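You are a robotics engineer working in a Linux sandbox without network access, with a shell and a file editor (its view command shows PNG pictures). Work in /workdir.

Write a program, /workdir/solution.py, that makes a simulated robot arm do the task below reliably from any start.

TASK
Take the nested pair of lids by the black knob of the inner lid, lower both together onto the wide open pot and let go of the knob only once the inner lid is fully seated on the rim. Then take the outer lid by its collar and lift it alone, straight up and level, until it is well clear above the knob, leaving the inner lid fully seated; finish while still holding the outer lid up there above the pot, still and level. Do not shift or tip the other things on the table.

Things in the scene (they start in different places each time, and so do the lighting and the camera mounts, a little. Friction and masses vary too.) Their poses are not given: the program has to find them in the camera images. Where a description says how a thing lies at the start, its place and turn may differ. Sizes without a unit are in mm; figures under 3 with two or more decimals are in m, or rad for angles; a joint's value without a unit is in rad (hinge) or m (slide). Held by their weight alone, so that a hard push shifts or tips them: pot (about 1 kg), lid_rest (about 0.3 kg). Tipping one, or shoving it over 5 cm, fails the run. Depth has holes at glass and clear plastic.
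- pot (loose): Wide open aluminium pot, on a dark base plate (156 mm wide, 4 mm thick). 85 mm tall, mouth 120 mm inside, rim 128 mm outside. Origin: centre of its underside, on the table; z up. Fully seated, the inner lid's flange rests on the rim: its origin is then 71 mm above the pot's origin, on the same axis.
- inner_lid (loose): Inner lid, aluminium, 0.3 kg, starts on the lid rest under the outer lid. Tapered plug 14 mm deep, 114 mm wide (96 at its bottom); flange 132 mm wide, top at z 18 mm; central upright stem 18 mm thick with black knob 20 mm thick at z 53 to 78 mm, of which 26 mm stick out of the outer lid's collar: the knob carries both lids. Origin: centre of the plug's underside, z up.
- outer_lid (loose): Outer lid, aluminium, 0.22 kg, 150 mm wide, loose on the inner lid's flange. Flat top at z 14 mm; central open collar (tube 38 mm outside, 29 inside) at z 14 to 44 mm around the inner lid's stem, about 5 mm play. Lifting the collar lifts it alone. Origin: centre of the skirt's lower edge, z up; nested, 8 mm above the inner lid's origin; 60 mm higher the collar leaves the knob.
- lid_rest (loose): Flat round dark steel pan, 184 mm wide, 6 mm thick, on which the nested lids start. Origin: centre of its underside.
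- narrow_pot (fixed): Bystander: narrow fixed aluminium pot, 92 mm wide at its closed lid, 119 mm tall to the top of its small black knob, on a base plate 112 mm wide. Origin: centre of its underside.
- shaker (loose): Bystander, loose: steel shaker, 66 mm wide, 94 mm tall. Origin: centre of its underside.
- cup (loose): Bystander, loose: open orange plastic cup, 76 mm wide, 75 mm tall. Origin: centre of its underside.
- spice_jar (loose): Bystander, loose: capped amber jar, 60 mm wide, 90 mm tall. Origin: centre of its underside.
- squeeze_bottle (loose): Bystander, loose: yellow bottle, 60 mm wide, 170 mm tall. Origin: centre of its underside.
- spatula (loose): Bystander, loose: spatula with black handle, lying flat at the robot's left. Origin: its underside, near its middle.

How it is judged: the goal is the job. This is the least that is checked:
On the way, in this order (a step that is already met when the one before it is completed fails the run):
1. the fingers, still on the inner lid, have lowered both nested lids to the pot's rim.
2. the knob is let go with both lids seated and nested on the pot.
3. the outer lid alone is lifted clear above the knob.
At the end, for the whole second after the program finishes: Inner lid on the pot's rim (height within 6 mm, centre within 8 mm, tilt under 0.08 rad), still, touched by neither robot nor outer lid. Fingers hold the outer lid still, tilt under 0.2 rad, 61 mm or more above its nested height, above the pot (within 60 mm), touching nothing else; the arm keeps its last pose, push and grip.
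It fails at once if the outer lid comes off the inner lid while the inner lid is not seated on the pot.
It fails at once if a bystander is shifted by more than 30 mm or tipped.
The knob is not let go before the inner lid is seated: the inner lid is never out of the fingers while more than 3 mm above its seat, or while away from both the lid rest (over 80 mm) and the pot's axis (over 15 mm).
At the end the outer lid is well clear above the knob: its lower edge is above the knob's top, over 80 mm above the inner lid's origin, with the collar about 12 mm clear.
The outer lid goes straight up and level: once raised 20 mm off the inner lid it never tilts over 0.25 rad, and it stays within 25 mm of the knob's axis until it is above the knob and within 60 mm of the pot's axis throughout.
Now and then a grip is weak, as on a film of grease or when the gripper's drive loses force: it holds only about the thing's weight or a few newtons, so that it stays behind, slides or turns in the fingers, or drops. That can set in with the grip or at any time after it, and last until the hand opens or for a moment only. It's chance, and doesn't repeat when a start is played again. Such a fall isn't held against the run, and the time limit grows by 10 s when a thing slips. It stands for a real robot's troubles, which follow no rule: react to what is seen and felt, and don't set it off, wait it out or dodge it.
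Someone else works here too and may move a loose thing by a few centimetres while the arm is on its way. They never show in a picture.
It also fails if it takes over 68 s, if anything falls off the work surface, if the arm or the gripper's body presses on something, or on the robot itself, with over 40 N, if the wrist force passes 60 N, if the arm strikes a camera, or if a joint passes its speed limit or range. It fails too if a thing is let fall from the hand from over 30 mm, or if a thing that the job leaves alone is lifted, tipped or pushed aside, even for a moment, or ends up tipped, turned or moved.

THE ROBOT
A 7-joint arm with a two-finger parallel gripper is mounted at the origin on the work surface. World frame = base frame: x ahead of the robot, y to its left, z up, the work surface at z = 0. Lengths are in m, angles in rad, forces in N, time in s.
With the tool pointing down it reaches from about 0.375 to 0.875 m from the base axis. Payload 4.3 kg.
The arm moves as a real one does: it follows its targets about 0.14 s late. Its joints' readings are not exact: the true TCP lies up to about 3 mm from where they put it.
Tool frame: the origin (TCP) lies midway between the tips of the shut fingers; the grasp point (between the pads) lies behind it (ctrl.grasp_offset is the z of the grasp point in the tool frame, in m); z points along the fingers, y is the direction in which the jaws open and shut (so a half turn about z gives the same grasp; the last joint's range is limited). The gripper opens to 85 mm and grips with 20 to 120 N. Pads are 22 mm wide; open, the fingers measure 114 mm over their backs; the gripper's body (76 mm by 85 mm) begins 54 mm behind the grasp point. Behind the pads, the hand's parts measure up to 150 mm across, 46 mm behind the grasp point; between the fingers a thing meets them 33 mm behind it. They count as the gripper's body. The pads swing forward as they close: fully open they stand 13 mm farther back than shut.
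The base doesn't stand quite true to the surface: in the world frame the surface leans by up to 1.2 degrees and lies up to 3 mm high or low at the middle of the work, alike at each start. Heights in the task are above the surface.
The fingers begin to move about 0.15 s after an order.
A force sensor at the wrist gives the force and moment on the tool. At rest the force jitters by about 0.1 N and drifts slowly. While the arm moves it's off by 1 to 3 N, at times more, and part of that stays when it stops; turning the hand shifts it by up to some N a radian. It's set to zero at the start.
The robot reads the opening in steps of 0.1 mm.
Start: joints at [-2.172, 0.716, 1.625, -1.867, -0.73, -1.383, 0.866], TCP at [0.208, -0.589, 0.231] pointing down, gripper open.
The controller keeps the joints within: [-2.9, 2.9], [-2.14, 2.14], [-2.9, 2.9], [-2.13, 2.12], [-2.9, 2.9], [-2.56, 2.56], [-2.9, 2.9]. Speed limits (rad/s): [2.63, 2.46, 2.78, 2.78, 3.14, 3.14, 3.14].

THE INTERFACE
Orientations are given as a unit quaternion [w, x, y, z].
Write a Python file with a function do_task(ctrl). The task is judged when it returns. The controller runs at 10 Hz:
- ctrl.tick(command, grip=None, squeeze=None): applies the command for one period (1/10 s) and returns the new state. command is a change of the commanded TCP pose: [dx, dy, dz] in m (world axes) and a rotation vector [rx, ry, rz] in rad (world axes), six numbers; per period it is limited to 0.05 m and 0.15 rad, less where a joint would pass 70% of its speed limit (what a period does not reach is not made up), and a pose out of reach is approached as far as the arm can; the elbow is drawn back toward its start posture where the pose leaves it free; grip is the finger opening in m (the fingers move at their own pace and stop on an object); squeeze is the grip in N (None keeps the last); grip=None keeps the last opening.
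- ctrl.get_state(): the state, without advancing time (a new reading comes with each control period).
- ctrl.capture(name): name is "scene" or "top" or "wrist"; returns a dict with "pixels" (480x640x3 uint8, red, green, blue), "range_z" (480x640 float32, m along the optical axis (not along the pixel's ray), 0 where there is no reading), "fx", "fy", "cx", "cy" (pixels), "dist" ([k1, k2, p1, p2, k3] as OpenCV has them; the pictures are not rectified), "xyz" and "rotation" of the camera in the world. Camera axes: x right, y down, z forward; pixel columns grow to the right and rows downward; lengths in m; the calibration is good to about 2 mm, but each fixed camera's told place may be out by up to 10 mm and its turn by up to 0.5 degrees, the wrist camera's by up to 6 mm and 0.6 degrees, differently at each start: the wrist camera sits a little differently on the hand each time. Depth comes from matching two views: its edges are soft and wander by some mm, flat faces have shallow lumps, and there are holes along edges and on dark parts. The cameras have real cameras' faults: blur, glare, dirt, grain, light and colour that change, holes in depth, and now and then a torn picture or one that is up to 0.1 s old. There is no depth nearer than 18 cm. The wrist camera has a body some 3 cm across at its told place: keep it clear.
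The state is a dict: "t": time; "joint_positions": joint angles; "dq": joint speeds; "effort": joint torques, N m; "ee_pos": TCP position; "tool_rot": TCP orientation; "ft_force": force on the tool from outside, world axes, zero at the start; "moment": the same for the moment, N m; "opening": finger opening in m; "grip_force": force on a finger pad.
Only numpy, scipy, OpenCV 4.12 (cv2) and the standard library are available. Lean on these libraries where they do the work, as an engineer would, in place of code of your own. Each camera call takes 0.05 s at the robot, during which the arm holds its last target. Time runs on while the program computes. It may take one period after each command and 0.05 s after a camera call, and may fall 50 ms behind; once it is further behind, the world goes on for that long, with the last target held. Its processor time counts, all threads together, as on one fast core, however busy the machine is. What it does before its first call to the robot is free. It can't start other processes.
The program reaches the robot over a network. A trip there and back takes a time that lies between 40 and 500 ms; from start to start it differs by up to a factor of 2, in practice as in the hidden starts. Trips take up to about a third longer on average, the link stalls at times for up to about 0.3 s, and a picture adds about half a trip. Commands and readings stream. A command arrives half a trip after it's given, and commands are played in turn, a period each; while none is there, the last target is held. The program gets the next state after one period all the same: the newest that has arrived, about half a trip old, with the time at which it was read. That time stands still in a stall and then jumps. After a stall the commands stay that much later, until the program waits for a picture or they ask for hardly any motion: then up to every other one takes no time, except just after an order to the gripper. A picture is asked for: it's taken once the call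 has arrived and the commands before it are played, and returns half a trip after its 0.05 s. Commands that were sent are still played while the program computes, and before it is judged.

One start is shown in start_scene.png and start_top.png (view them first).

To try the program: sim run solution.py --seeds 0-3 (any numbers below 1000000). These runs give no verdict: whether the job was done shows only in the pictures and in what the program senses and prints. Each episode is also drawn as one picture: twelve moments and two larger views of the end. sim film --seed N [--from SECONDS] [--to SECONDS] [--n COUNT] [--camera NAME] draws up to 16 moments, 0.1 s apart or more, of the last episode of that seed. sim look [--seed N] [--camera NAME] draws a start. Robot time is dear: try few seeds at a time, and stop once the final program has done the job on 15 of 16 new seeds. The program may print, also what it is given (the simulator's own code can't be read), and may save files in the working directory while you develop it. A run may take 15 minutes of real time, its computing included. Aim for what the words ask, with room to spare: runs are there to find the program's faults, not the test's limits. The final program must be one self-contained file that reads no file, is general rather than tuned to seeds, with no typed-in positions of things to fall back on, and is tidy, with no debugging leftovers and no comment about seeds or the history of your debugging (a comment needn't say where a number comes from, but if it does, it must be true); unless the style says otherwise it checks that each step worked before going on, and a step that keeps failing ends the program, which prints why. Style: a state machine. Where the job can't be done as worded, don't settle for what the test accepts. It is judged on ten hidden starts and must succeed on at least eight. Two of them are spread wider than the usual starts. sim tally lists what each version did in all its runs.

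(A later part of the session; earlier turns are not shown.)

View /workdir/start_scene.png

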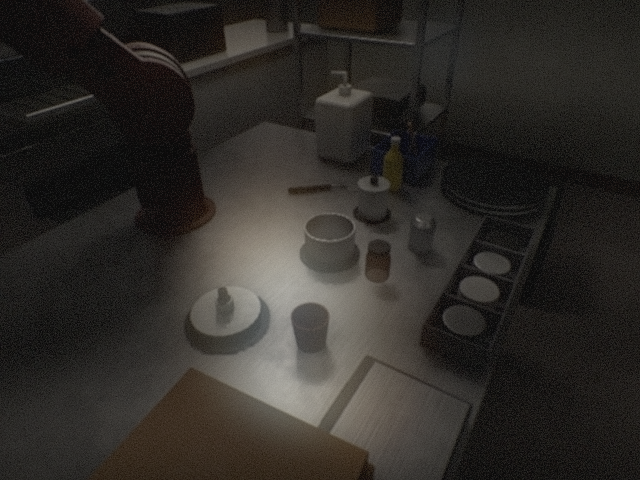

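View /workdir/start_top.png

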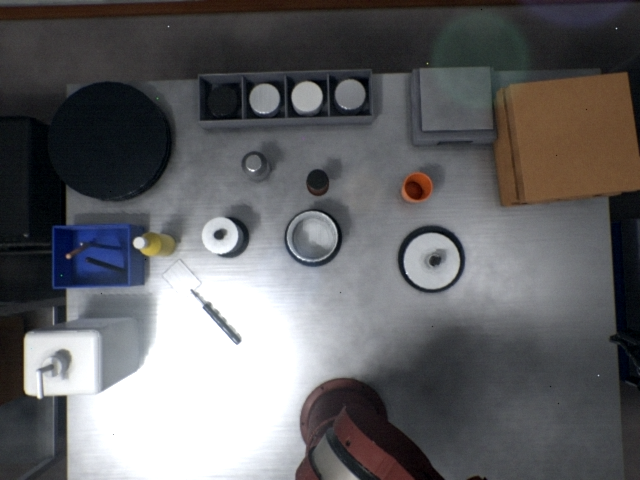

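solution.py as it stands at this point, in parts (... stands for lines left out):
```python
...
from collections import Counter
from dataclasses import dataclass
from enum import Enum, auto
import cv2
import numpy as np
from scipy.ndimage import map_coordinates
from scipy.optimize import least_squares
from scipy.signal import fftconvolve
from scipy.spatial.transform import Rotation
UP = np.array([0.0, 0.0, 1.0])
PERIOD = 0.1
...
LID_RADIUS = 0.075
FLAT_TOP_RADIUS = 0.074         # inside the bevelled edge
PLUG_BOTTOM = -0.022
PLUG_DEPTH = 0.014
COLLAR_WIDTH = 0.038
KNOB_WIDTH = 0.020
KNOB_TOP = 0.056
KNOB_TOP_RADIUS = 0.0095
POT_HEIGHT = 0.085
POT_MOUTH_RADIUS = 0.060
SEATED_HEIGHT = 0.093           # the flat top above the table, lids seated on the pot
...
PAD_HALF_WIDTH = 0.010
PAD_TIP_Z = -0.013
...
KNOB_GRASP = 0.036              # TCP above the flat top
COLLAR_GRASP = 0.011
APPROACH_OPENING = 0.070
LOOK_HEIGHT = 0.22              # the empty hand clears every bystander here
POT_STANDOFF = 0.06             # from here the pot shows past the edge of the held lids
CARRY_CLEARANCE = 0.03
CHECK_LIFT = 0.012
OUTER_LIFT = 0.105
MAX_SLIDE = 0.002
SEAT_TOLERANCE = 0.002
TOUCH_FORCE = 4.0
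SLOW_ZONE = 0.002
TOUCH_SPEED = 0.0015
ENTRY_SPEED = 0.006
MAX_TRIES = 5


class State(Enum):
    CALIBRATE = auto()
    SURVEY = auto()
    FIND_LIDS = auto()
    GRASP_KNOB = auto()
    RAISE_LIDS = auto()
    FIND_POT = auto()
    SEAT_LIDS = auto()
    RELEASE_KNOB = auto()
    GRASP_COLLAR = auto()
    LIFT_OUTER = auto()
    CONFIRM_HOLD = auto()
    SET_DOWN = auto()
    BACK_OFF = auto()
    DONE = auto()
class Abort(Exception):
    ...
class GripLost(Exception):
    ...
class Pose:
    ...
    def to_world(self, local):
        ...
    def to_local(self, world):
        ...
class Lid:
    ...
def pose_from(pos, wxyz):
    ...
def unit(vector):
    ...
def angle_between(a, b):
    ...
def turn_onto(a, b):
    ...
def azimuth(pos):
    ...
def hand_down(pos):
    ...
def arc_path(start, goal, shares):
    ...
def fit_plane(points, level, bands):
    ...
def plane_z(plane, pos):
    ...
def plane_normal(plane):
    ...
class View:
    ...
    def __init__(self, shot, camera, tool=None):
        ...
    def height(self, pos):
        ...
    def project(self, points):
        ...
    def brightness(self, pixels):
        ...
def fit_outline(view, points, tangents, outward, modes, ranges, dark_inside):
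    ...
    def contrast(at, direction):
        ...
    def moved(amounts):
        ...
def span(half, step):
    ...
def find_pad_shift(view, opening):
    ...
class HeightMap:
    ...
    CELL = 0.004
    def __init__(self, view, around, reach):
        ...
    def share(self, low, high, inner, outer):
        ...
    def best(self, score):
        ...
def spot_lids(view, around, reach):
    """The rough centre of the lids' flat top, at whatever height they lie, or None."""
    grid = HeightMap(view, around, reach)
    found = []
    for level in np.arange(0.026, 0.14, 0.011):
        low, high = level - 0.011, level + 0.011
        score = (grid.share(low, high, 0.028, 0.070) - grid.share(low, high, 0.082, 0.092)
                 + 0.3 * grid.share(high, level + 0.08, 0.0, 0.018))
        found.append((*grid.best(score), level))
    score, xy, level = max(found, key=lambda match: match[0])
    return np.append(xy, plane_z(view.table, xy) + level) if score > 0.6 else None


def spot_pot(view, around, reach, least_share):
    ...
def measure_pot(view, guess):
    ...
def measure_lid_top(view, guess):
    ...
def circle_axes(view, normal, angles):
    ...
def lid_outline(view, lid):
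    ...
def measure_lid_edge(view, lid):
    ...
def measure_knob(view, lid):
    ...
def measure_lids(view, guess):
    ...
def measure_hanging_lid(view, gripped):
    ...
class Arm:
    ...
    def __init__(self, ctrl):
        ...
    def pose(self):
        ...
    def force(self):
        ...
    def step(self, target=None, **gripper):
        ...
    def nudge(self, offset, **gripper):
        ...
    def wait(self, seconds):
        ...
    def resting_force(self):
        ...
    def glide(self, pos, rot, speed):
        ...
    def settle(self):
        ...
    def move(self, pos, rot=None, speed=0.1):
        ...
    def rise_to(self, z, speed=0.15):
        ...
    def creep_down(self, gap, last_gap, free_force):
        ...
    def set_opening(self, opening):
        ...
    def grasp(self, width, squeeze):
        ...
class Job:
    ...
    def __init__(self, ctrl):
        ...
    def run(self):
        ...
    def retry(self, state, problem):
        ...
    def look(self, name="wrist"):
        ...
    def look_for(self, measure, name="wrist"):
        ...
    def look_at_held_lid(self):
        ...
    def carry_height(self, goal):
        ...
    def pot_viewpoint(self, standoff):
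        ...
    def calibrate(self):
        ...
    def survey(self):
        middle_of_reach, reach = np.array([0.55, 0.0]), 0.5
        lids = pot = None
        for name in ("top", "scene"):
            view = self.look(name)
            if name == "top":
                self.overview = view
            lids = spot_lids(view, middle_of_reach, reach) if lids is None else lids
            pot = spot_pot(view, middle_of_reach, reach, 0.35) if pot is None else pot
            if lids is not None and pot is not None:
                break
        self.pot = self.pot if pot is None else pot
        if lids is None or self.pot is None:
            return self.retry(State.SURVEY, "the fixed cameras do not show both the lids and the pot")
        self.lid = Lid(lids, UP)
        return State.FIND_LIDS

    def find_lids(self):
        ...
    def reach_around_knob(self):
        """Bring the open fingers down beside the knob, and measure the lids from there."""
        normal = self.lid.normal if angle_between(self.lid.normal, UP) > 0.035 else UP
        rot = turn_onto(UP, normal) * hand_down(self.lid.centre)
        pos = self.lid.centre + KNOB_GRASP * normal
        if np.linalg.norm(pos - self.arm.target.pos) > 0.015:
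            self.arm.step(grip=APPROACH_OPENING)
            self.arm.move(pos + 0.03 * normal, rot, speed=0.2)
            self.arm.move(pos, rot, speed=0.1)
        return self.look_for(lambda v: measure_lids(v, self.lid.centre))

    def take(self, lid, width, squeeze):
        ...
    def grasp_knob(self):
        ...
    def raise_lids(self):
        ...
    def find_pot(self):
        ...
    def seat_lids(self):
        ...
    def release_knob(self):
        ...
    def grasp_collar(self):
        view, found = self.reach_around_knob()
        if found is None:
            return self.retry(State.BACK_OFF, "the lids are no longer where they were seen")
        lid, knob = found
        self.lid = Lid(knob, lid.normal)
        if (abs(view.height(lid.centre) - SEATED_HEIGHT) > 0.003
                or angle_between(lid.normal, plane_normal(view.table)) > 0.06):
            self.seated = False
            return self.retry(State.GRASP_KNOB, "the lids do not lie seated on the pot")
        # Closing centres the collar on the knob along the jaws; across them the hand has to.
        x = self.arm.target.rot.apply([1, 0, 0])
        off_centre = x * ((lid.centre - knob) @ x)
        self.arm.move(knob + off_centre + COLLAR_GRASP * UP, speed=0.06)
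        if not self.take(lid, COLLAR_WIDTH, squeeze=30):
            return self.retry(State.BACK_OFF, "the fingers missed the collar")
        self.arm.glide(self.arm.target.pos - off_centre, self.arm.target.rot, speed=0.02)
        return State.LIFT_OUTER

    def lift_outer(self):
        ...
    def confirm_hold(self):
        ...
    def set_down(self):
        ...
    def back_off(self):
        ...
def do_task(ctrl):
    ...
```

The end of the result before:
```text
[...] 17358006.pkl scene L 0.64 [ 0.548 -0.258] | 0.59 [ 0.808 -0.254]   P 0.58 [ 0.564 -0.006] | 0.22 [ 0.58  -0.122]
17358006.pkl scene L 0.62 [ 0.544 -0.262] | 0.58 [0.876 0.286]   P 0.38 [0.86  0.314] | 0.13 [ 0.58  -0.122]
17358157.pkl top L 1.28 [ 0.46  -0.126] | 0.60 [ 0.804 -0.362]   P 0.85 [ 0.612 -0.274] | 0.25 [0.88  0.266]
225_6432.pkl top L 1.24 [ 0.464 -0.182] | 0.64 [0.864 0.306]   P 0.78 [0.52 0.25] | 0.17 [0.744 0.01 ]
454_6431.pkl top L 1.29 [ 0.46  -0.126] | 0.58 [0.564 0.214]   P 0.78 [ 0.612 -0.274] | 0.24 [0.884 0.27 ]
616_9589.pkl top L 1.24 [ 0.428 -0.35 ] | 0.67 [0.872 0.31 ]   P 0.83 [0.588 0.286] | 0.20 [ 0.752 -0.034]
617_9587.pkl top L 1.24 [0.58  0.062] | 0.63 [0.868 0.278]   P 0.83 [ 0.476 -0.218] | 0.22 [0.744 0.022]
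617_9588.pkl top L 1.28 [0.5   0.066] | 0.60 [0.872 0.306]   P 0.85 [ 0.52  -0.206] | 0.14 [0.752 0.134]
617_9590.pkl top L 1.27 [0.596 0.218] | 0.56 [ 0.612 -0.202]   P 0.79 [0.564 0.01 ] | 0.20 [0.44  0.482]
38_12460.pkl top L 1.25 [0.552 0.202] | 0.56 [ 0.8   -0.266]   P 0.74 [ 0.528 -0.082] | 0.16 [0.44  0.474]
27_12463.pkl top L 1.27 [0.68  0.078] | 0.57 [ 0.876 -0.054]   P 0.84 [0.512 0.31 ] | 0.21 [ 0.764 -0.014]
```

```bash
cd /workdir; tail -n 40 run_*9590.txt run_*9589.txt run_*12463.txt; grep -h fit run_*.txt | awk '{print $1,$NF}' | sort | uniq -c | tr '\n' ' '
```

View /workdir/pics/film_13_9.png

```text
==> run_1799218434617_9590.txt <==
('fit30', [4.4, 1.5, 1.8], 1.0)
('fit60', [3.0, -2.4], 1.0)
('fit60', [-0.5, -0.2], 0.95)
('fit24', [0.2, -2.0], 1.0)
('held t10.9', 'h 41.0 slide -0.1 tilt 0.002', 'F', [0.3, -1.8, -5.0], 'd', [29.4, 210.8])
('held t12.7', 'h 150.6 slide -0.1 tilt 0.001', 'F', [0.7, -1.8, -4.8], 'd', [29.3, 210.1])
('held t14.9', 'h 152.4 slide -0.1 tilt 0.004', 'F', [0.1, -1.6, -5.1], 'd', [3.5, -60.6])
('held t17.7', 'h 110.8 slide -0.1 tilt 0.003', 'F', [0.5, -1.8, -5.0], 'd', [0.0, 0.5])
('held t21.4', 'h 104.9 slide -0.1 tilt 0.003', 'F', [0.6, -2.1, -4.8], 'd', [-0.2, -0.7])
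('held t25.2', 'h 93.2 slide -0.3 tilt 0.001', 'F', [-4.0, -1.3, 26.0], 'd', [0.5, -0.7])
('fit60', [0.0, 2.2], 0.85)
('fit24', [0.3, -2.0], 1.0)
('fit60', [0.3, 0.1, 1.0, 19.2], 0.9)
('held t30.1', 'h 105.0 slide 1.0 tilt 0.023', 'F', [0.3, -1.7, -2.6], 'd', [0.2, -0.7])
('fit60', [0.2, 0.1, 0.9, 15.5], 0.93)
('held t32.7', 'h 198.4 slide 0.9 tilt 0.020', 'F', [0.4, -1.9, -2.8], 'd', [0.4, -0.6])
('fit60', [0.2, 0.1, 0.9, 16.0], 0.9)
('held t33.5', 'h 198.5 slide 0.9 tilt 0.020', 'F', [0.3, -1.9, -2.6], 'd', [0.4, -0.3])

==> run_1799218434616_9589.txt <==
('fit30', [0.1, 1.9, -5.6], 1.0)
('fit60', [4.4, -0.5], 1.0)
('fit60', [0.1, -1.2], 0.92)
('fit24', [2.2, -1.0], 1.0)
('held t9.9', 'h 40.8 slide 0.0 tilt 0.002', 'F', [-1.7, -1.5, -5.7], 'd', [-155.4, -626.8])
('held t11.9', 'h 175.8 slide 0.0 tilt 0.001', 'F', [-1.7, -1.4, -5.7], 'd', [-155.7, -626.6])
('held t16.3', 'h 174.7 slide 0.0 tilt 0.003', 'F', [-1.0, -2.4, -5.9], 'd', [27.0, -51.0])
('held t19.4', 'h 111.0 slide 0.1 tilt 0.005', 'F', [-0.8, -2.3, -5.6], 'd', [0.6, -0.4])
('held t23.2', 'h 104.9 slide 0.1 tilt 0.004', 'F', [-1.0, -2.2, -5.6], 'd', [-0.4, 0.2])
('held t27.0', 'h 93.0 slide -0.0 tilt 0.001', 'F', [-3.3, -2.5, 9.4], 'd', [-0.1, 0.2])
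('fit60', [-0.8, 1.3], 0.68)
('fit24', [1.6, -1.1], 1.0)
('fit60', [0.6, 0.4, 1.0, 24.8], 0.82)
('held t32.3', 'h 104.8 slide 1.0 tilt 0.027', 'F', [-0.9, -2.3, -2.1], 'd', [-0.5, 0.4])
('fit60', [-0.2, 0.4, 0.7, -12.3], 0.95)
('held t34.9', 'h 198.1 slide 0.7 tilt 0.012', 'F', [-1.0, -2.2, -2.1], 'd', [-0.4, 0.6])
('fit60', [-0.2, 0.4, 0.6, -11.4], 0.93)
('held t35.8', 'h 198.9 slide 0.6 tilt 0.011', 'F', [-0.8, -2.1, -2.2], 'd', [-0.2, 0.8])

==> run_1799218492727_12463.txt <==
('fit30', [0.1, 2.4, -2.3], 1.0)
('fit60', [3.7, 0.1], 1.0)
('fit60', [-1.6, 0.0], 0.93)
('fit24', [-1.4, -1.6], 1.0)
('held t10.7', 'h 40.8 slide -0.1 tilt 0.001', 'F', [-1.7, 0.5, -4.8], 'd', [155.6, -232.0])
('held t12.8', 'h 170.6 slide -0.1 tilt 0.001', 'F', [-1.8, 0.5, -4.6], 'd', [155.3, -233.1])
('held t14.9', 'h 170.3 slide -0.1 tilt 0.002', 'F', [-1.8, 0.1, -4.5], 'd', [45.5, -45.0])
('held t17.7', 'h 111.1 slide -0.1 tilt 0.001', 'F', [-1.9, 0.3, -4.3], 'd', [0.0, -0.0])
('held t20.1', 'h 106.9 slide -0.2 tilt 0.007', 'F', [-3.7, -1.1, 7.6], 'd', [0.3, 0.0])
('held t24.0', 'h 148.3 slide -0.1 tilt 0.002', 'F', [-1.9, 0.0, -4.6], 'd', [31.6, -50.7])
('held t26.7', 'h 111.0 slide -0.1 tilt 0.002', 'F', [-2.0, -0.0, -4.7], 'd', [0.1, 0.0])
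('held t30.2', 'h 104.8 slide -0.1 tilt 0.001', 'F', [-1.7, 0.1, -4.6], 'd', [0.1, -0.2])
('held t33.7', 'h 93.1 slide -0.3 tilt 0.000', 'F', [-4.9, -2.6, 21.6], 'd', [-0.0, -0.3])
('fit60', [1.5, 1.4], 0.77)
('fit24', [-1.1, -1.5], 1.0)
('fit60', [0.0, -0.0, 1.4, 18.4], 0.92)
('held t38.9', 'h 104.5 slide 1.4 tilt 0.030', 'F', [-2.0, 0.2, -2.2], 'd', [0.0, -0.2])
('fit60', [-0.1, -0.1, 1.3, 16.0], 0.97)
('held t41.5', 'h 197.7 slide 1.3 tilt 0.027', 'F', [-1.8, 0.0, -2.2], 'd', [-0.1, -0.2])
('fit60', [-0.1, -0.1, 1.3, 16.9], 0.97)
('held t42.4', 'h 197.8 slide 1.3 tilt 0.028', 'F', [-1.9, 0.3, -2.1], 'd', [-0.2, 0.1])
     12 ('fit24', 1.0)       1 ('fit30', 0.87)       5 ('fit30', 1.0)       1 ('fit60', 0.43)       1 ('fit60', 0.68)       1 ('fit60', 0.77)       3 ('fit60', 0.8)       1 ('fit60', 0.82)       4 ('fit60', 0.85)       2 ('fit60', 0.87)       1 ('fit60', 0.88)       4 ('fit60', 0.9)       3 ('fit60', 0.92)       4 ('fit60', 0.93)       2 ('fit60', 0.95)       4 ('fit60', 0.97)       1 ('fit60', 0.98)       4 ('fit60', 1.0)
```

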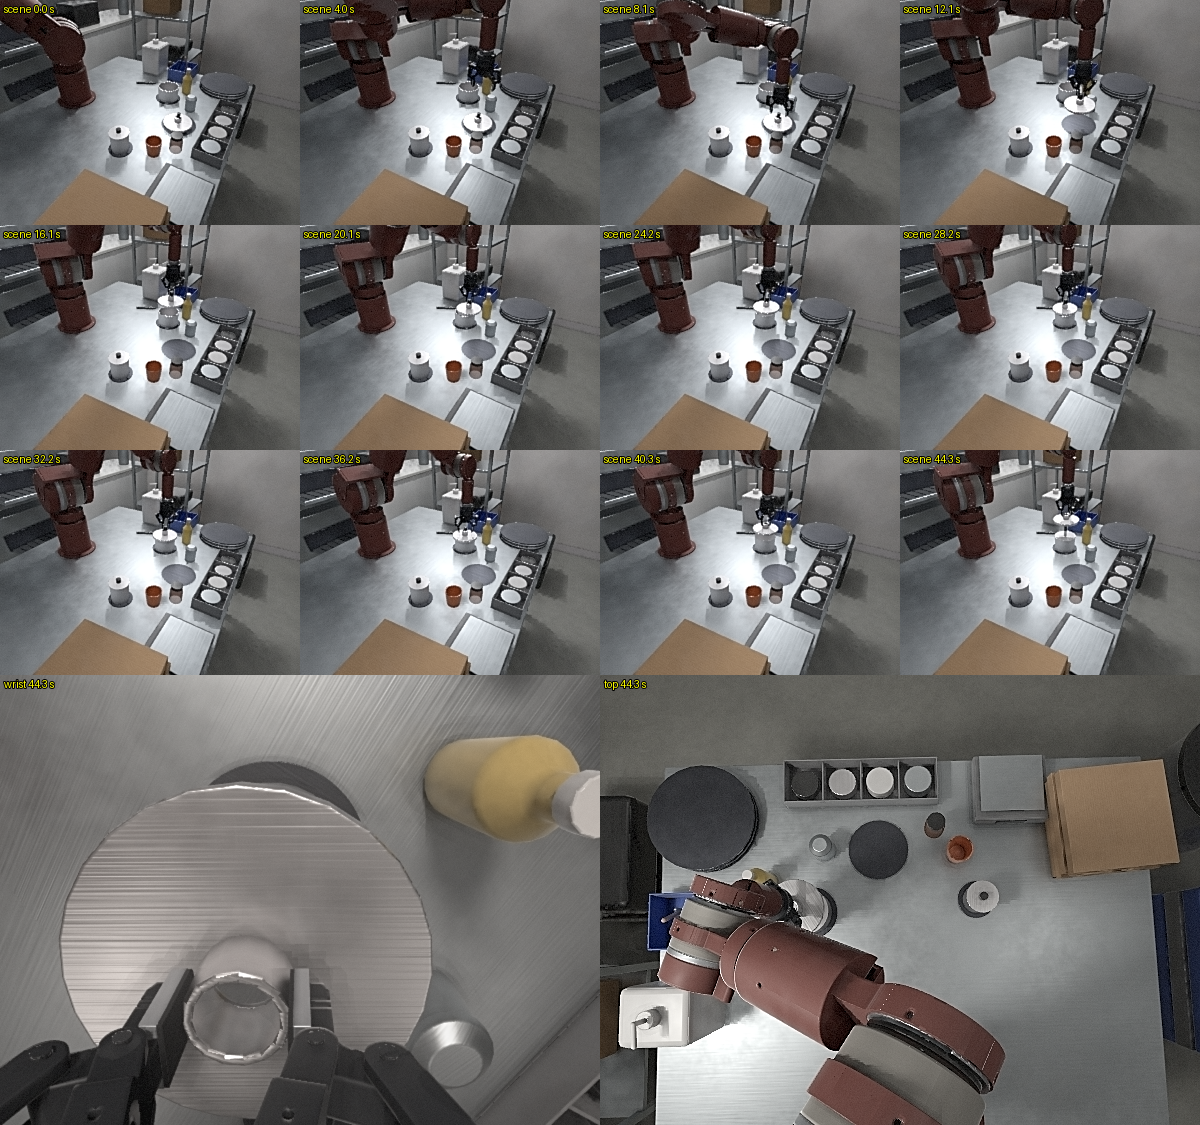

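```bash
cd /workdir; cat > lg.py <<'E'
import pickle,glob,numpy as np,sys
from solution import *
np.set_printoptions(precision=2,suppress=True)
pics,log=pickle.load(open(glob.glob('run_*9590.pkl')[0],'rb'))
for c,k,s in log:
    if 22.8<s['t']<25 or 8.3<s['t']<9.9 or 27.8<s['t']<29.2: print('%.2f'%s['t'],round(c[2]*1e3,2),k,round(s['ee_pos'][2]*1e3,2),s['ft_force'],round(s['opening']*1e3,1),round(s['grip_force']))
for f in sorted(glob.glob('run_*.pkl')):
    pics,log=pickle.load(open(f,'rb')); c=[p for p in pics if p[0]=='top'][0][1]; v=View(c,pose_from(c['xyz'],c['rotation']))
    hsv=cv2.cvtColor(c['pixels'],cv2.COLOR_RGB2HSV)[::2,::2][c['range_z'][::2,::2]>0]; h=v.height(v.points)
    y=(hsv[:,0]>22)&(hsv[:,0]<38)&(hsv[:,1]>120)&(h>.04)&(v.points[:,1]>0); m=np.median(v.points[y,:2],0); k=np.linalg.norm(v.points[:,:2]-m,axis=1)<.05
    t=np.array([s['t'] for _,_,s in log]); print(f[-10:],m,h[k].max().round(3),'stalls',np.sum(np.diff(t)==0))
E
python3 lg.py
```

```text
8.32 0.07 {} 61.48 [ 0.6  -1.5   0.17] 70.1 0
8.43 0.15 {} 62.01 [ 0.84 -1.71  0.16] 70.1 0
8.53 0.15 {} 62.11 [ 0.65 -1.52 -0.01] 70.1 0
8.63 0.07 {} 61.74 [ 0.91 -1.48 -0.1 ] 70.1 0
8.72 0.0 {'grip': 0.028} 61.31 [ 0.84 -1.83 -0.  ] 70.1 0
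8.82 0.0 {} 61.59 [ 0.54 -1.56  0.03] 70.1 0
8.93 0.0 {} 62.3 [ 0.69 -1.7   0.1 ] 64.2 0
9.03 0.0 {} 62.52 [ 0.69 -1.8  -0.21] 49.5 0
9.13 0.0 {} 62.49 [ 0.72 -1.48 -0.22] 34.3 0
9.22 0.0 {} 62.43 [ 0.68 -1.4  -0.19] 28.0 0
9.32 0.0 {'grip': 0.008, 'squeeze': 40} 62.37 [ 0.93 -1.49  0.17] 28.0 0
9.43 0.3 {} 62.49 [ 0.58 -1.57 -0.03] 28.0 0
9.53 0.3 {} 62.61 [ 0.57 -1.69 -0.04] 24.5 0
9.63 0.3 {} 62.85 [ 0.66 -1.74 -4.75] 18.4 39
9.73 0.0 {} 62.93 [ 0.69 -1.64 -4.96] 18.4 39
9.83 0.52 {} 63.07 [ 0.53 -1.73 -4.82] 18.4 39
22.83 -0.6 {} 133.92 [ 0.09 -1.93 -4.87] 18.4 39
22.93 -0.6 {} 133.3 [ 0.13 -1.62 -5.  ] 18.4 39
23.03 -0.6 {} 132.72 [ 0.42 -1.79 -4.95] 18.4 39
23.13 -0.6 {} 132.12 [ 0.18 -1.67 -5.06] 18.4 39
23.23 -0.6 {} 131.59 [ 0.1  -1.87 -5.04] 18.4 39
23.32 -0.6 {} 131.14 [ 0.25 -1.6  -5.3 ] 18.4 39
23.43 -0.6 {} 130.52 [ 0.53 -1.69 -5.11] 18.4 39
23.54 -0.6 {} 129.89 [ 0.08 -1.57 -5.3 ] 18.4 39
23.63 -0.15 {} 129.35 [-0.13 -1.67 -5.08] 18.4 39
23.73 -0.15 {} 128.84 [-0.02 -1.72 -5.15] 18.4 39
23.83 -0.15 {} 128.46 [ 0.32 -1.36 -5.13] 18.4 39
23.93 -0.15 {} 128.35 [ 0.13 -1.65 -5.09] 18.4 39
24.03 -0.15 {} 128.26 [-0.07 -1.55 -5.19] 18.4 39
24.14 -0.15 {} 128.09 [ 0.05 -1.6  -5.05] 18.4 39
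24.23 -0.15 {} 127.92 [-0.1  -1.42 -5.03] 18.4 39
24.33 -0.15 {} 127.78 [-0.02 -1.46 -4.79] 18.4 39
24.43 -0.15 {} 127.65 [-0.04 -1.27 -4.95] 18.4 39
24.54 -0.15 {} 127.49 [ 0.09 -1.33 -4.94] 18.4 39
24.64 -0.15 {} 127.35 [-0.18 -1.44 -5.12] 18.4 39
24.73 -0.15 {} 127.22 [-0.01 -1.03 -4.35] 18.4 39
24.83 -0.15 {} 127.1 [-0.14 -0.87 -3.79] 18.4 39
24.94 -0.15 {} 126.97 [ 0.43 -0.67 -2.24] 18.4 39
27.86 0.0 {'grip': 0.046} 101.92 [ 0.4  -1.89  0.02] 69.9 0
27.96 0.0 {} 101.92 [ 0.24 -1.8  -0.07] 69.9 0
28.05 0.0 {} 101.92 [ 0.38 -1.59 -0.23] 65.4 0
28.15 0.0 {} 101.86 [ 0.23 -1.95 -0.01] 50.8 0
28.25 0.0 {} 101.67 [ 0.43 -1.65 -0.09] 46.0 0
28.36 0.0 {'grip': 0.026, 'squeeze': 30} 101.55 [ 0.38 -1.67  0.12] 46.0 0
28.46 0.3 {} 101.49 [ 0.32 -1.83 -0.15] 46.0 0
28.54 0.3 {} 101.49 [ 0.3  -1.58 -0.18] 42.5 0
28.65 0.3 {} 101.54 [-3.11 -1.43 24.16] 36.8 28
28.75 0.0 {} 101.54 [-3.   -1.13 24.36] 36.8 28
28.86 0.0 {} 101.54 [-3.   -1.24 24.16] 36.8 28
28.95 0.0 {} 101.54 [-3.04 -1.17 24.16] 36.8 28
29.04 0.41 {} 101.55 [-2.89 -1.19 24.22] 36.8 28
29.14 1.1 {} 101.55 [-2.76 -1.29 24.37] 36.8 28
5_6432.pkl [0.55 0.4 ] 0.171 stalls 1
4_6431.pkl [0.49 0.4 ] 0.175 stalls 5
6_9589.pkl [0.48 0.37] 0.174 stalls 6
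7_9587.pkl [0.59 0.34] 0.172 stalls 1
7_9588.pkl [0.58 0.37] 0.176 stalls 3
numpy/_core/fromnumeric.py:3860: RuntimeWarning: Mean of empty slice.
  return _methods._mean(a, axis=axis, dtype=dtype,
numpy/_core/_methods.py:136: RuntimeWarning: invalid value encountered in divide
  ret = um.true_divide(
Traceback (most recent call last):
  File "/workdir/lg.py", line 11, in <module>
    t=np.array([s['t'] for _,_,s in log]); print(f[-10:],m,h[k].max().round(3),'stalls',np.sum(np.diff(t)==0))
                                                           ~~~~~~~~^^
ValueError: zero-size array to reduction operation maximum which has no identity
```

```bash
cd /workdir; python3 - <<'E'
s=open('solution.py').read()
def rep(a,b):
    global s
    assert s.count(a)==1,a
    s=s.replace(a,b)
rep("if score > 0.6 else","if score > 0.8 else")
rep("reach, 0.35)","reach, 0.45)")
rep("SLOW_ZONE = 0.002\nTOUCH_SPEED = 0.0015\n","SLOW_ZONE = 0.0016\nTOUCH_SPEED = 0.0012\n")
rep("self.arm.target.pos - off_centre, self","self.arm.target.pos - off_centre + 0.0015 * UP, self")
open('solution.py','w').write(s)
E
cat > inj.py <<'E'

_step=Arm.step
PLAN=[]
def step(s,target=None,**g):
    import sys
    names=[]; f=sys._getframe()
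    while f: names.append(f.f_code.co_name); f=f.f_back
    if getattr(s,'back',None):
        s.back[0]-=1
        if s.back[0]==0: g=dict(grip=s.back[1]); s.back=None
    elif PLAN and PLAN[0][0] in names:
        PLAN[0][1]-=1
        if PLAN[0][1]<=0:
            n,_,o,b=PLAN.pop(0); g=dict(grip=o); print('   INJECT',n,round(s.state['t'],1))
            if b: s.back=[4,b]
    return _step(s,target,**g)
Arm.step=step
E
mk(){ cat solution.py rec.py inj.py > $1; echo "PLAN+=$2" >> $1; }
mk injA.py "[['raise_lids',1,.022,None],['lift_outer',1,.041,None]]"
mk injB.py "[['find_pot',4,.03,.008]]"
mk injC.py "[['creep_down',3,.03,.008],['confirm_hold',1,.046,.026]]"
rm run_* rec_*; sim run injA.py --seeds 10; sim run injB.py --seeds 11; sim run injC.py --seeds 12
```

```text
seed 10: ran (59.07 s, 0.62 s of it while the program computed)
  peaks (forces smoothed over 0.04 s; joint_speed as a share of its limit): {'wrist_N': 25.74, 'joint_speed': 0.59}
  printed:
    run_1799218630906_18725
      0.0 s  CALIBRATE
      0.0 s  SURVEY
      0.0 s  FIND_LIDS
      5.2 s  GRASP_KNOB
     10.7 s  RAISE_LIDS
       INJECT raise_lids 10.7
             the knob slid 13 mm in the fingers
     11.8 s  SET_DOWN
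     11.8 s  BACK_OFF
     14.9 s  FIND_LIDS
     15.4 s  GRASP_KNOB
     20.6 s  RAISE_LIDS
     23.6 s  FIND_POT
     26.3 s  SEAT_LIDS
     37.5 s  RELEASE_KNOB
     38.2 s  GRASP_COLLAR
     41.3 s  LIFT_OUTER
       INJECT lift_outer 41.3
             the collar slid 14 mm in the fingers
     42.5 s  SET_DOWN
     42.5 s  BACK_OFF
     45.3 s  FIND_LIDS
     45.8 s  GRASP_COLLAR
     52.1 s  LIFT_OUTER
     56.1 s  CONFIRM_HOLD
    Done: the inner lid is seated and the outer lid is held above it.
seed 10 drawn, picture: /workdir/pics/film_14_10.png
1 run
seed 11: ran (49.72 s, 0.56 s of it while the program computed)
  peaks (forces smoothed over 0.04 s; joint_speed as a share of its limit): {'wrist_N': 22.22, 'joint_speed': 0.77}
  printed:
    run_1799218729617_20600
      0.0 s  CALIBRATE
      0.0 s  SURVEY
      0.0 s  FIND_LIDS
      3.7 s  GRASP_KNOB
      8.7 s  RAISE_LIDS
     11.9 s  FIND_POT
       INJECT find_pot 12.4
             the lid slipped out of the fingers
     13.2 s  BACK_OFF
     16.6 s  FIND_LIDS
     17.8 s  GRASP_KNOB
     22.7 s  RAISE_LIDS
     25.7 s  FIND_POT
     27.4 s  SEAT_LIDS
     39.3 s  RELEASE_KNOB
     39.9 s  GRASP_COLLAR
     42.9 s  LIFT_OUTER
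     46.9 s  CONFIRM_HOLD
    Done: the inner lid is seated and the outer lid is held above it.
seed 11 drawn, picture: /workdir/pics/film_15_11.png
1 run
seed 12: ran (48.52 s, 0.53 s of it while the program computed)
  peaks (forces smoothed over 0.04 s; joint_speed as a share of its limit): {'wrist_N': 23.73, 'joint_speed': 0.43}
  printed:
    run_1799218818378_22242
      0.0 s  CALIBRATE
      0.0 s  SURVEY
      0.0 s  FIND_LIDS
      4.5 s  GRASP_KNOB
      9.6 s  RAISE_LIDS
     12.7 s  FIND_POT
     16.2 s  SEAT_LIDS
       INJECT creep_down 19.8
     20.9 s  RELEASE_KNOB
     21.6 s  GRASP_COLLAR
     27.3 s  LIFT_OUTER
     31.3 s  CONFIRM_HOLD
       INJECT confirm_hold 31.3
             the lid slipped out of the fingers
     33.1 s  BACK_OFF
     34.6 s  FIND_LIDS
     35.1 s  GRASP_COLLAR
     41.5 s  LIFT_OUTER
     45.5 s  CONFIRM_HOLD
    Done: the inner lid is seated and the outer lid is held above it.
seed 12 drawn, picture: /workdir/pics/film_16_12.png
1 run
```

View /workdir/pics/film_15_11.png

```bash
cd /workdir; python3 - <<'E'
s=open('solution.py').read()
def rep(a,b):
    global s
    assert s.count(a)==1,a
    s=s.replace(a,b)
rep('''        if np.linalg.norm(pos - self.arm.target.pos) > 0.015:
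            self.arm.step(grip=APPROACH_OPENING)
            self.arm.move(pos + 0.03 * normal, rot, speed=0.2)
            self.arm.move''','''        distance = np.linalg.norm(pos - self.arm.target.pos)
        if distance > 0.03:
            self.arm.step(grip=APPROACH_OPENING)
            self.arm.move(pos + 0.03 * normal, rot, speed=0.2)
        if distance > 0.005:
            self.arm.move''')
open('solution.py','w').write(s)
E
cat solution.py rec.py > injD.py; cat >> injD.py <<'E'
import sys
_l2=Job.look_at_held_lid; CNT=Counter()
def l2(s):
    v,l,sl=_l2(s); n=sys._getframe(1).f_code.co_name; CNT[n]+=1
    if CNT[n]==2 and n in('raise_lids','confirm_hold'): sl+=.005
    return v,l,sl
Job.look_at_held_lid=l2
E
cat solution.py rec.py inj.py > injB.py; echo "PLAN+=[['find_pot',14,.03,.008]]" >> injB.py
rm run_*; sim run injD.py --seeds 5; sim run injB.py --seeds 7;  cat run_*.txt
```

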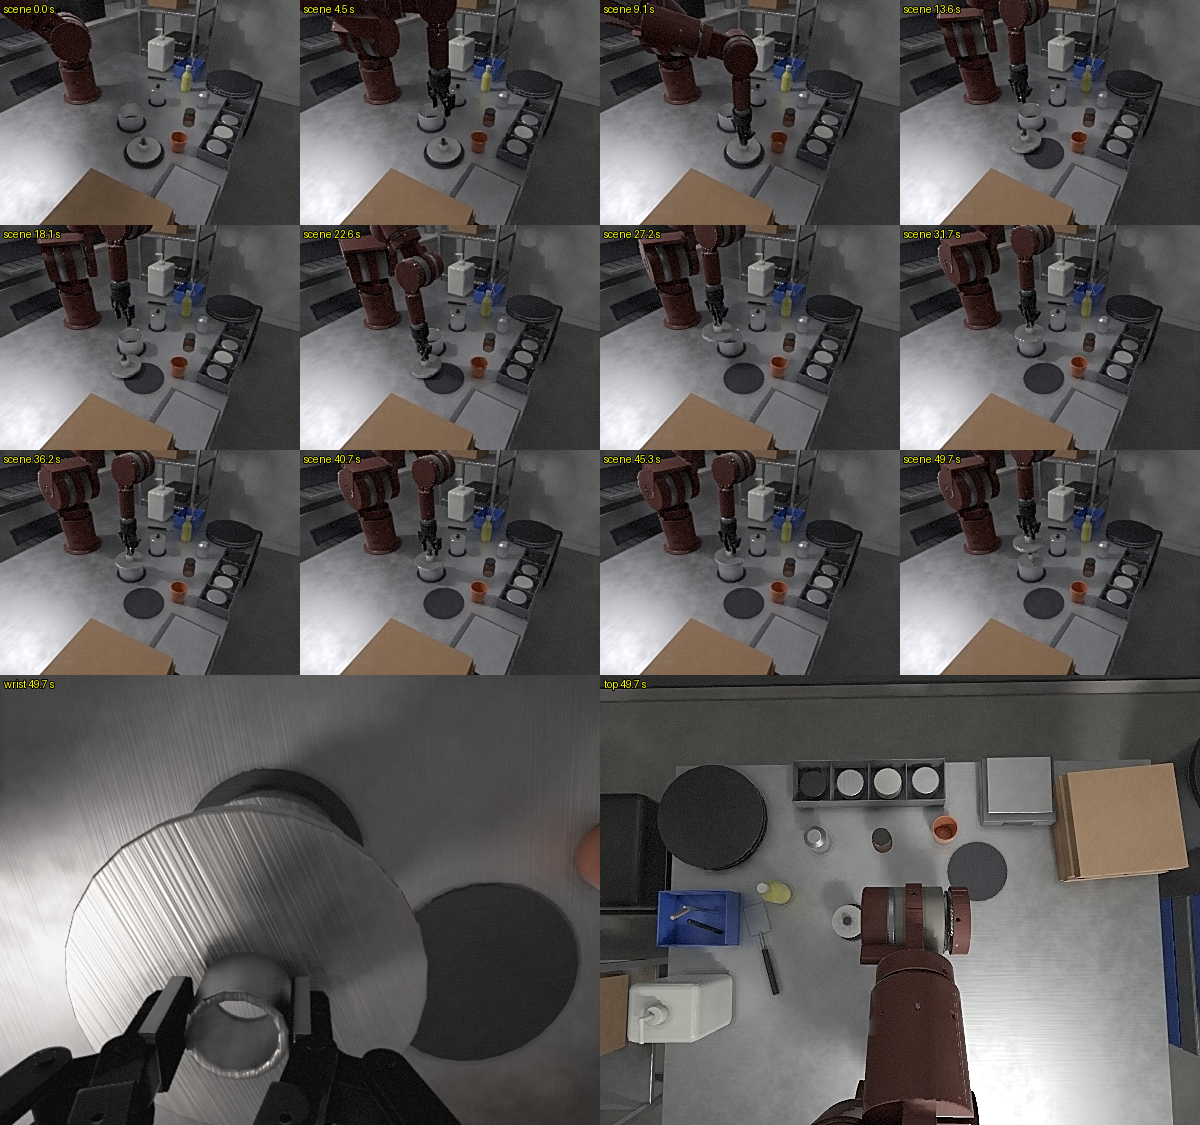

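```text
seed 5: stopped at 68.00 s: out of time (68.0 s, 0.31 s of it while the program computed)
  peaks (forces smoothed over 0.04 s; joint_speed as a share of its limit): {'wrist_N': 24.86, 'joint_speed': 0.23}
  printed:
    run_1799218934515_23955
      0.0 s  CALIBRATE
      0.0 s  SURVEY
      0.0 s  FIND_LIDS
      4.9 s  GRASP_KNOB
      9.7 s  RAISE_LIDS
             the knob slid 5 mm in the fingers
     12.7 s  SET_DOWN
     18.8 s  BACK_OFF
     21.1 s  FIND_LIDS
     21.6 s  GRASP_KNOB
     26.4 s  RAISE_LIDS
     29.3 s  FIND_POT
     31.5 s  SEAT_LIDS
     42.7 s  RELEASE_KNOB
     43.3 s  GRASP_COLLAR
     46.1 s  LIFT_OUTER
     49.8 s  CONFIRM_HOLD
             the outer lid does not hang still and level
     51.2 s  SET_DOWN
     57.6 s  BACK_OFF
     59.7 s  FIND_LIDS
     60.2 s  GRASP_COLLAR
     65.8 s  LIFT_OUTER
seed 5 drawn, picture: /workdir/pics/film_17_5.png
1 run
seed 7: ran (51.84 s, 0.2 s of it while the program computed)
  peaks (forces smoothed over 0.04 s; joint_speed as a share of its limit): {'wrist_N': 22.64, 'joint_speed': 0.56}
  printed:
    run_1799219051411_25889
      0.0 s  CALIBRATE
      0.0 s  SURVEY
      0.0 s  FIND_LIDS
      4.6 s  GRASP_KNOB
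      9.8 s  RAISE_LIDS
     13.0 s  FIND_POT
       INJECT find_pot 14.6
             the lid slipped out of the fingers
     15.5 s  BACK_OFF
     17.8 s  FIND_LIDS
     20.3 s  GRASP_KNOB
     25.5 s  RAISE_LIDS
     28.0 s  FIND_POT
     29.5 s  SEAT_LIDS
     40.5 s  RELEASE_KNOB
     41.2 s  GRASP_COLLAR
     44.9 s  LIFT_OUTER
     49.0 s  CONFIRM_HOLD
    Done: the inner lid is seated and the outer lid is held above it.
seed 7 drawn, picture: /workdir/pics/film_18_7.png
1 run
('fit30', [4.4, 1.5, 1.8], 1.0)
('fit60', [3.0, -2.4], 1.0)
('fit60', [-0.6, -0.2], 0.93)
('fit24', [0.3, -2.0], 1.0)
('held t10.9', 'h 41.0 slide -0.1 tilt 0.002', 'F', [0.3, -1.8, -5.0], 'd', [29.5, 210.8])
('held t12.7', 'h 150.5 slide -0.1 tilt 0.001', 'F', [0.7, -1.8, -4.8], 'd', [29.4, 210.1])
('held t12.7', 'h 150.7 slide -0.1 tilt 0.001', 'F', [0.7, -1.8, -4.8], 'd', [29.2, 210.1])
('held t14.9', 'h 53.3 slide -0.1 tilt 0.001', 'F', [0.7, -1.7, -4.7], 'd', [29.6, 210.1])
('held t16.2', 'h 33.3 slide -0.1 tilt 0.001', 'F', [0.6, -2.0, -5.2], 'd', [29.3, 210.1])
('fit60', [5.2, -1.6], 1.0)
('fit60', [-0.6, -0.2], 0.95)
('fit24', [0.3, -2.1], 1.0)
('held t27.4', 'h 40.9 slide -0.0 tilt 0.000', 'F', [0.4, -1.7, -5.2], 'd', [29.5, 209.9])
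('held t29.3', 'h 150.8 slide -0.0 tilt 0.000', 'F', [0.8, -1.7, -5.0], 'd', [29.4, 209.9])
('held t31.5', 'h 152.7 slide -0.0 tilt 0.003', 'F', [0.3, -1.7, -5.4], 'd', [3.5, -60.9])
('held t34.2', 'h 111.0 slide -0.0 tilt 0.003', 'F', [0.4, -1.6, -4.7], 'd', [0.2, 0.6])
('held t38.2', 'h 105.1 slide -0.0 tilt 0.002', 'F', [0.1, -1.8, -4.9], 'd', [-0.2, -0.9])
('held t42.3', 'h 93.3 slide -0.2 tilt 0.000', 'F', [-4.4, 0.3, 21.7], 'd', [0.5, -0.8])
('fit60', [-0.1, 2.1], 0.8)
('fit24', [0.3, -1.9], 1.0)
('fit60', [0.2, 0.1, 1.0, 20.4], 0.88)
('held t47.3', 'h 106.7 slide 1.0 tilt 0.025', 'F', [0.1, -1.8, -2.6], 'd', [0.4, -0.8])
('fit60', [0.2, 0.0, 0.9, 16.5], 0.92)
('held t49.8', 'h 200.0 slide 0.9 tilt 0.021', 'F', [-0.1, -1.8, -2.3], 'd', [0.4, -0.8])
('fit60', [0.2, 0.1, 0.9, 17.1], 0.92)
('held t50.7', 'h 200.0 slide 0.9 tilt 0.022', 'F', [-0.0, -1.8, -2.3], 'd', [0.4, -0.5])
('fit60', [0.2, 0.0, 0.9, 17.3], 0.93)
('held t51.2', 'h 200.4 slide 0.9 tilt 0.022', 'F', [0.1, -1.9, -2.6], 'd', [0.7, -0.5])
('fit60', [0.2, 0.1, 1.0, 19.2], 0.88)
('held t53.1', 'h 115.1 slide 1.0 tilt 0.023', 'F', [0.2, -1.9, -2.6], 'd', [0.6, -0.7])
('fit60', [0.2, 0.1, 1.1, 20.3], 0.87)
('held t54.4', 'h 97.6 slide 1.1 tilt 0.024', 'F', [0.1, -1.8, -2.2], 'd', [0.3, -0.6])
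('fit60', [-1.8, -2.4], 1.0)
('fit60', [-0.4, -0.1], 0.85)
('fit24', [0.2, 0.5], 1.0)
('fit60', [0.0, 0.1, 1.1, 17.7], 0.92)
('held t67.0', 'h 106.4 slide 1.1 tilt 0.022', 'F', [0.1, -1.8, -2.6], 'd', [0.3, -0.8])
('fit30', [-0.2, -1.5, -2.4], 1.0)
('fit60', [-0.6, -0.4], 1.0)
('fit60', [0.8, -0.3], 0.93)
('fit24', [0.2, 0.1], 1.0)
('held t10.9', 'h 40.6 slide -0.3 tilt 0.002', 'F', [-1.5, -0.6, -5.4], 'd', [-21.6, 277.3])
('held t13.0', 'h 147.9 slide -0.3 tilt 0.001', 'F', [-1.5, -0.5, -5.7], 'd', [-21.8, 277.3])
('fit60', [0.0, 0.4], 1.0)
('fit60', [0.2, 0.0], 0.83)
('fit24', [-3.2, -4.8], 1.0)
('held t26.6', 'h 115.4 slide 1.0 tilt 0.097', 'F', [-1.3, -0.3, -5.2], 'd', [-1.1, 13.4])
('held t28.0', 'h 150.2 slide 1.0 tilt 0.096', 'F', [-1.4, -0.5, -5.3], 'd', [-0.1, 13.6])
('held t29.5', 'h 149.2 slide 1.0 tilt 0.016', 'F', [-1.3, 0.0, -5.5], 'd', [-22.4, -61.5])
('held t32.4', 'h 111.1 slide 1.0 tilt 0.015', 'F', [-1.3, -0.2, -5.6], 'd', [-0.1, -1.0])
('held t36.0', 'h 105.1 slide 1.0 tilt 0.015', 'F', [-1.7, -0.2, -5.7], 'd', [-0.4, -0.1])
('held t40.0', 'h 93.2 slide 0.9 tilt 0.001', 'F', [-3.1, 1.8, 10.8], 'd', [0.0, -0.2])
('fit60', [4.2, 3.7], 0.87)
('fit24', [-4.0, -3.5], 1.0)
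('fit60', [1.2, 0.4, 0.9, 20.1], 0.92)
('held t46.2', 'h 106.6 slide 0.9 tilt 0.017', 'F', [-1.4, -0.5, -1.9], 'd', [-0.2, -1.2])
('fit60', [1.2, 0.3, 0.8, 17.8], 0.93)
('held t49.0', 'h 199.7 slide 0.8 tilt 0.015', 'F', [-1.5, -0.4, -2.1], 'd', [-0.3, -1.1])
('fit60', [1.2, 0.3, 0.8, 19.2], 0.92)
('held t49.9', 'h 199.9 slide 0.8 tilt 0.016', 'F', [-1.4, -0.3, -1.9], 'd', [-0.1, -0.8])
```

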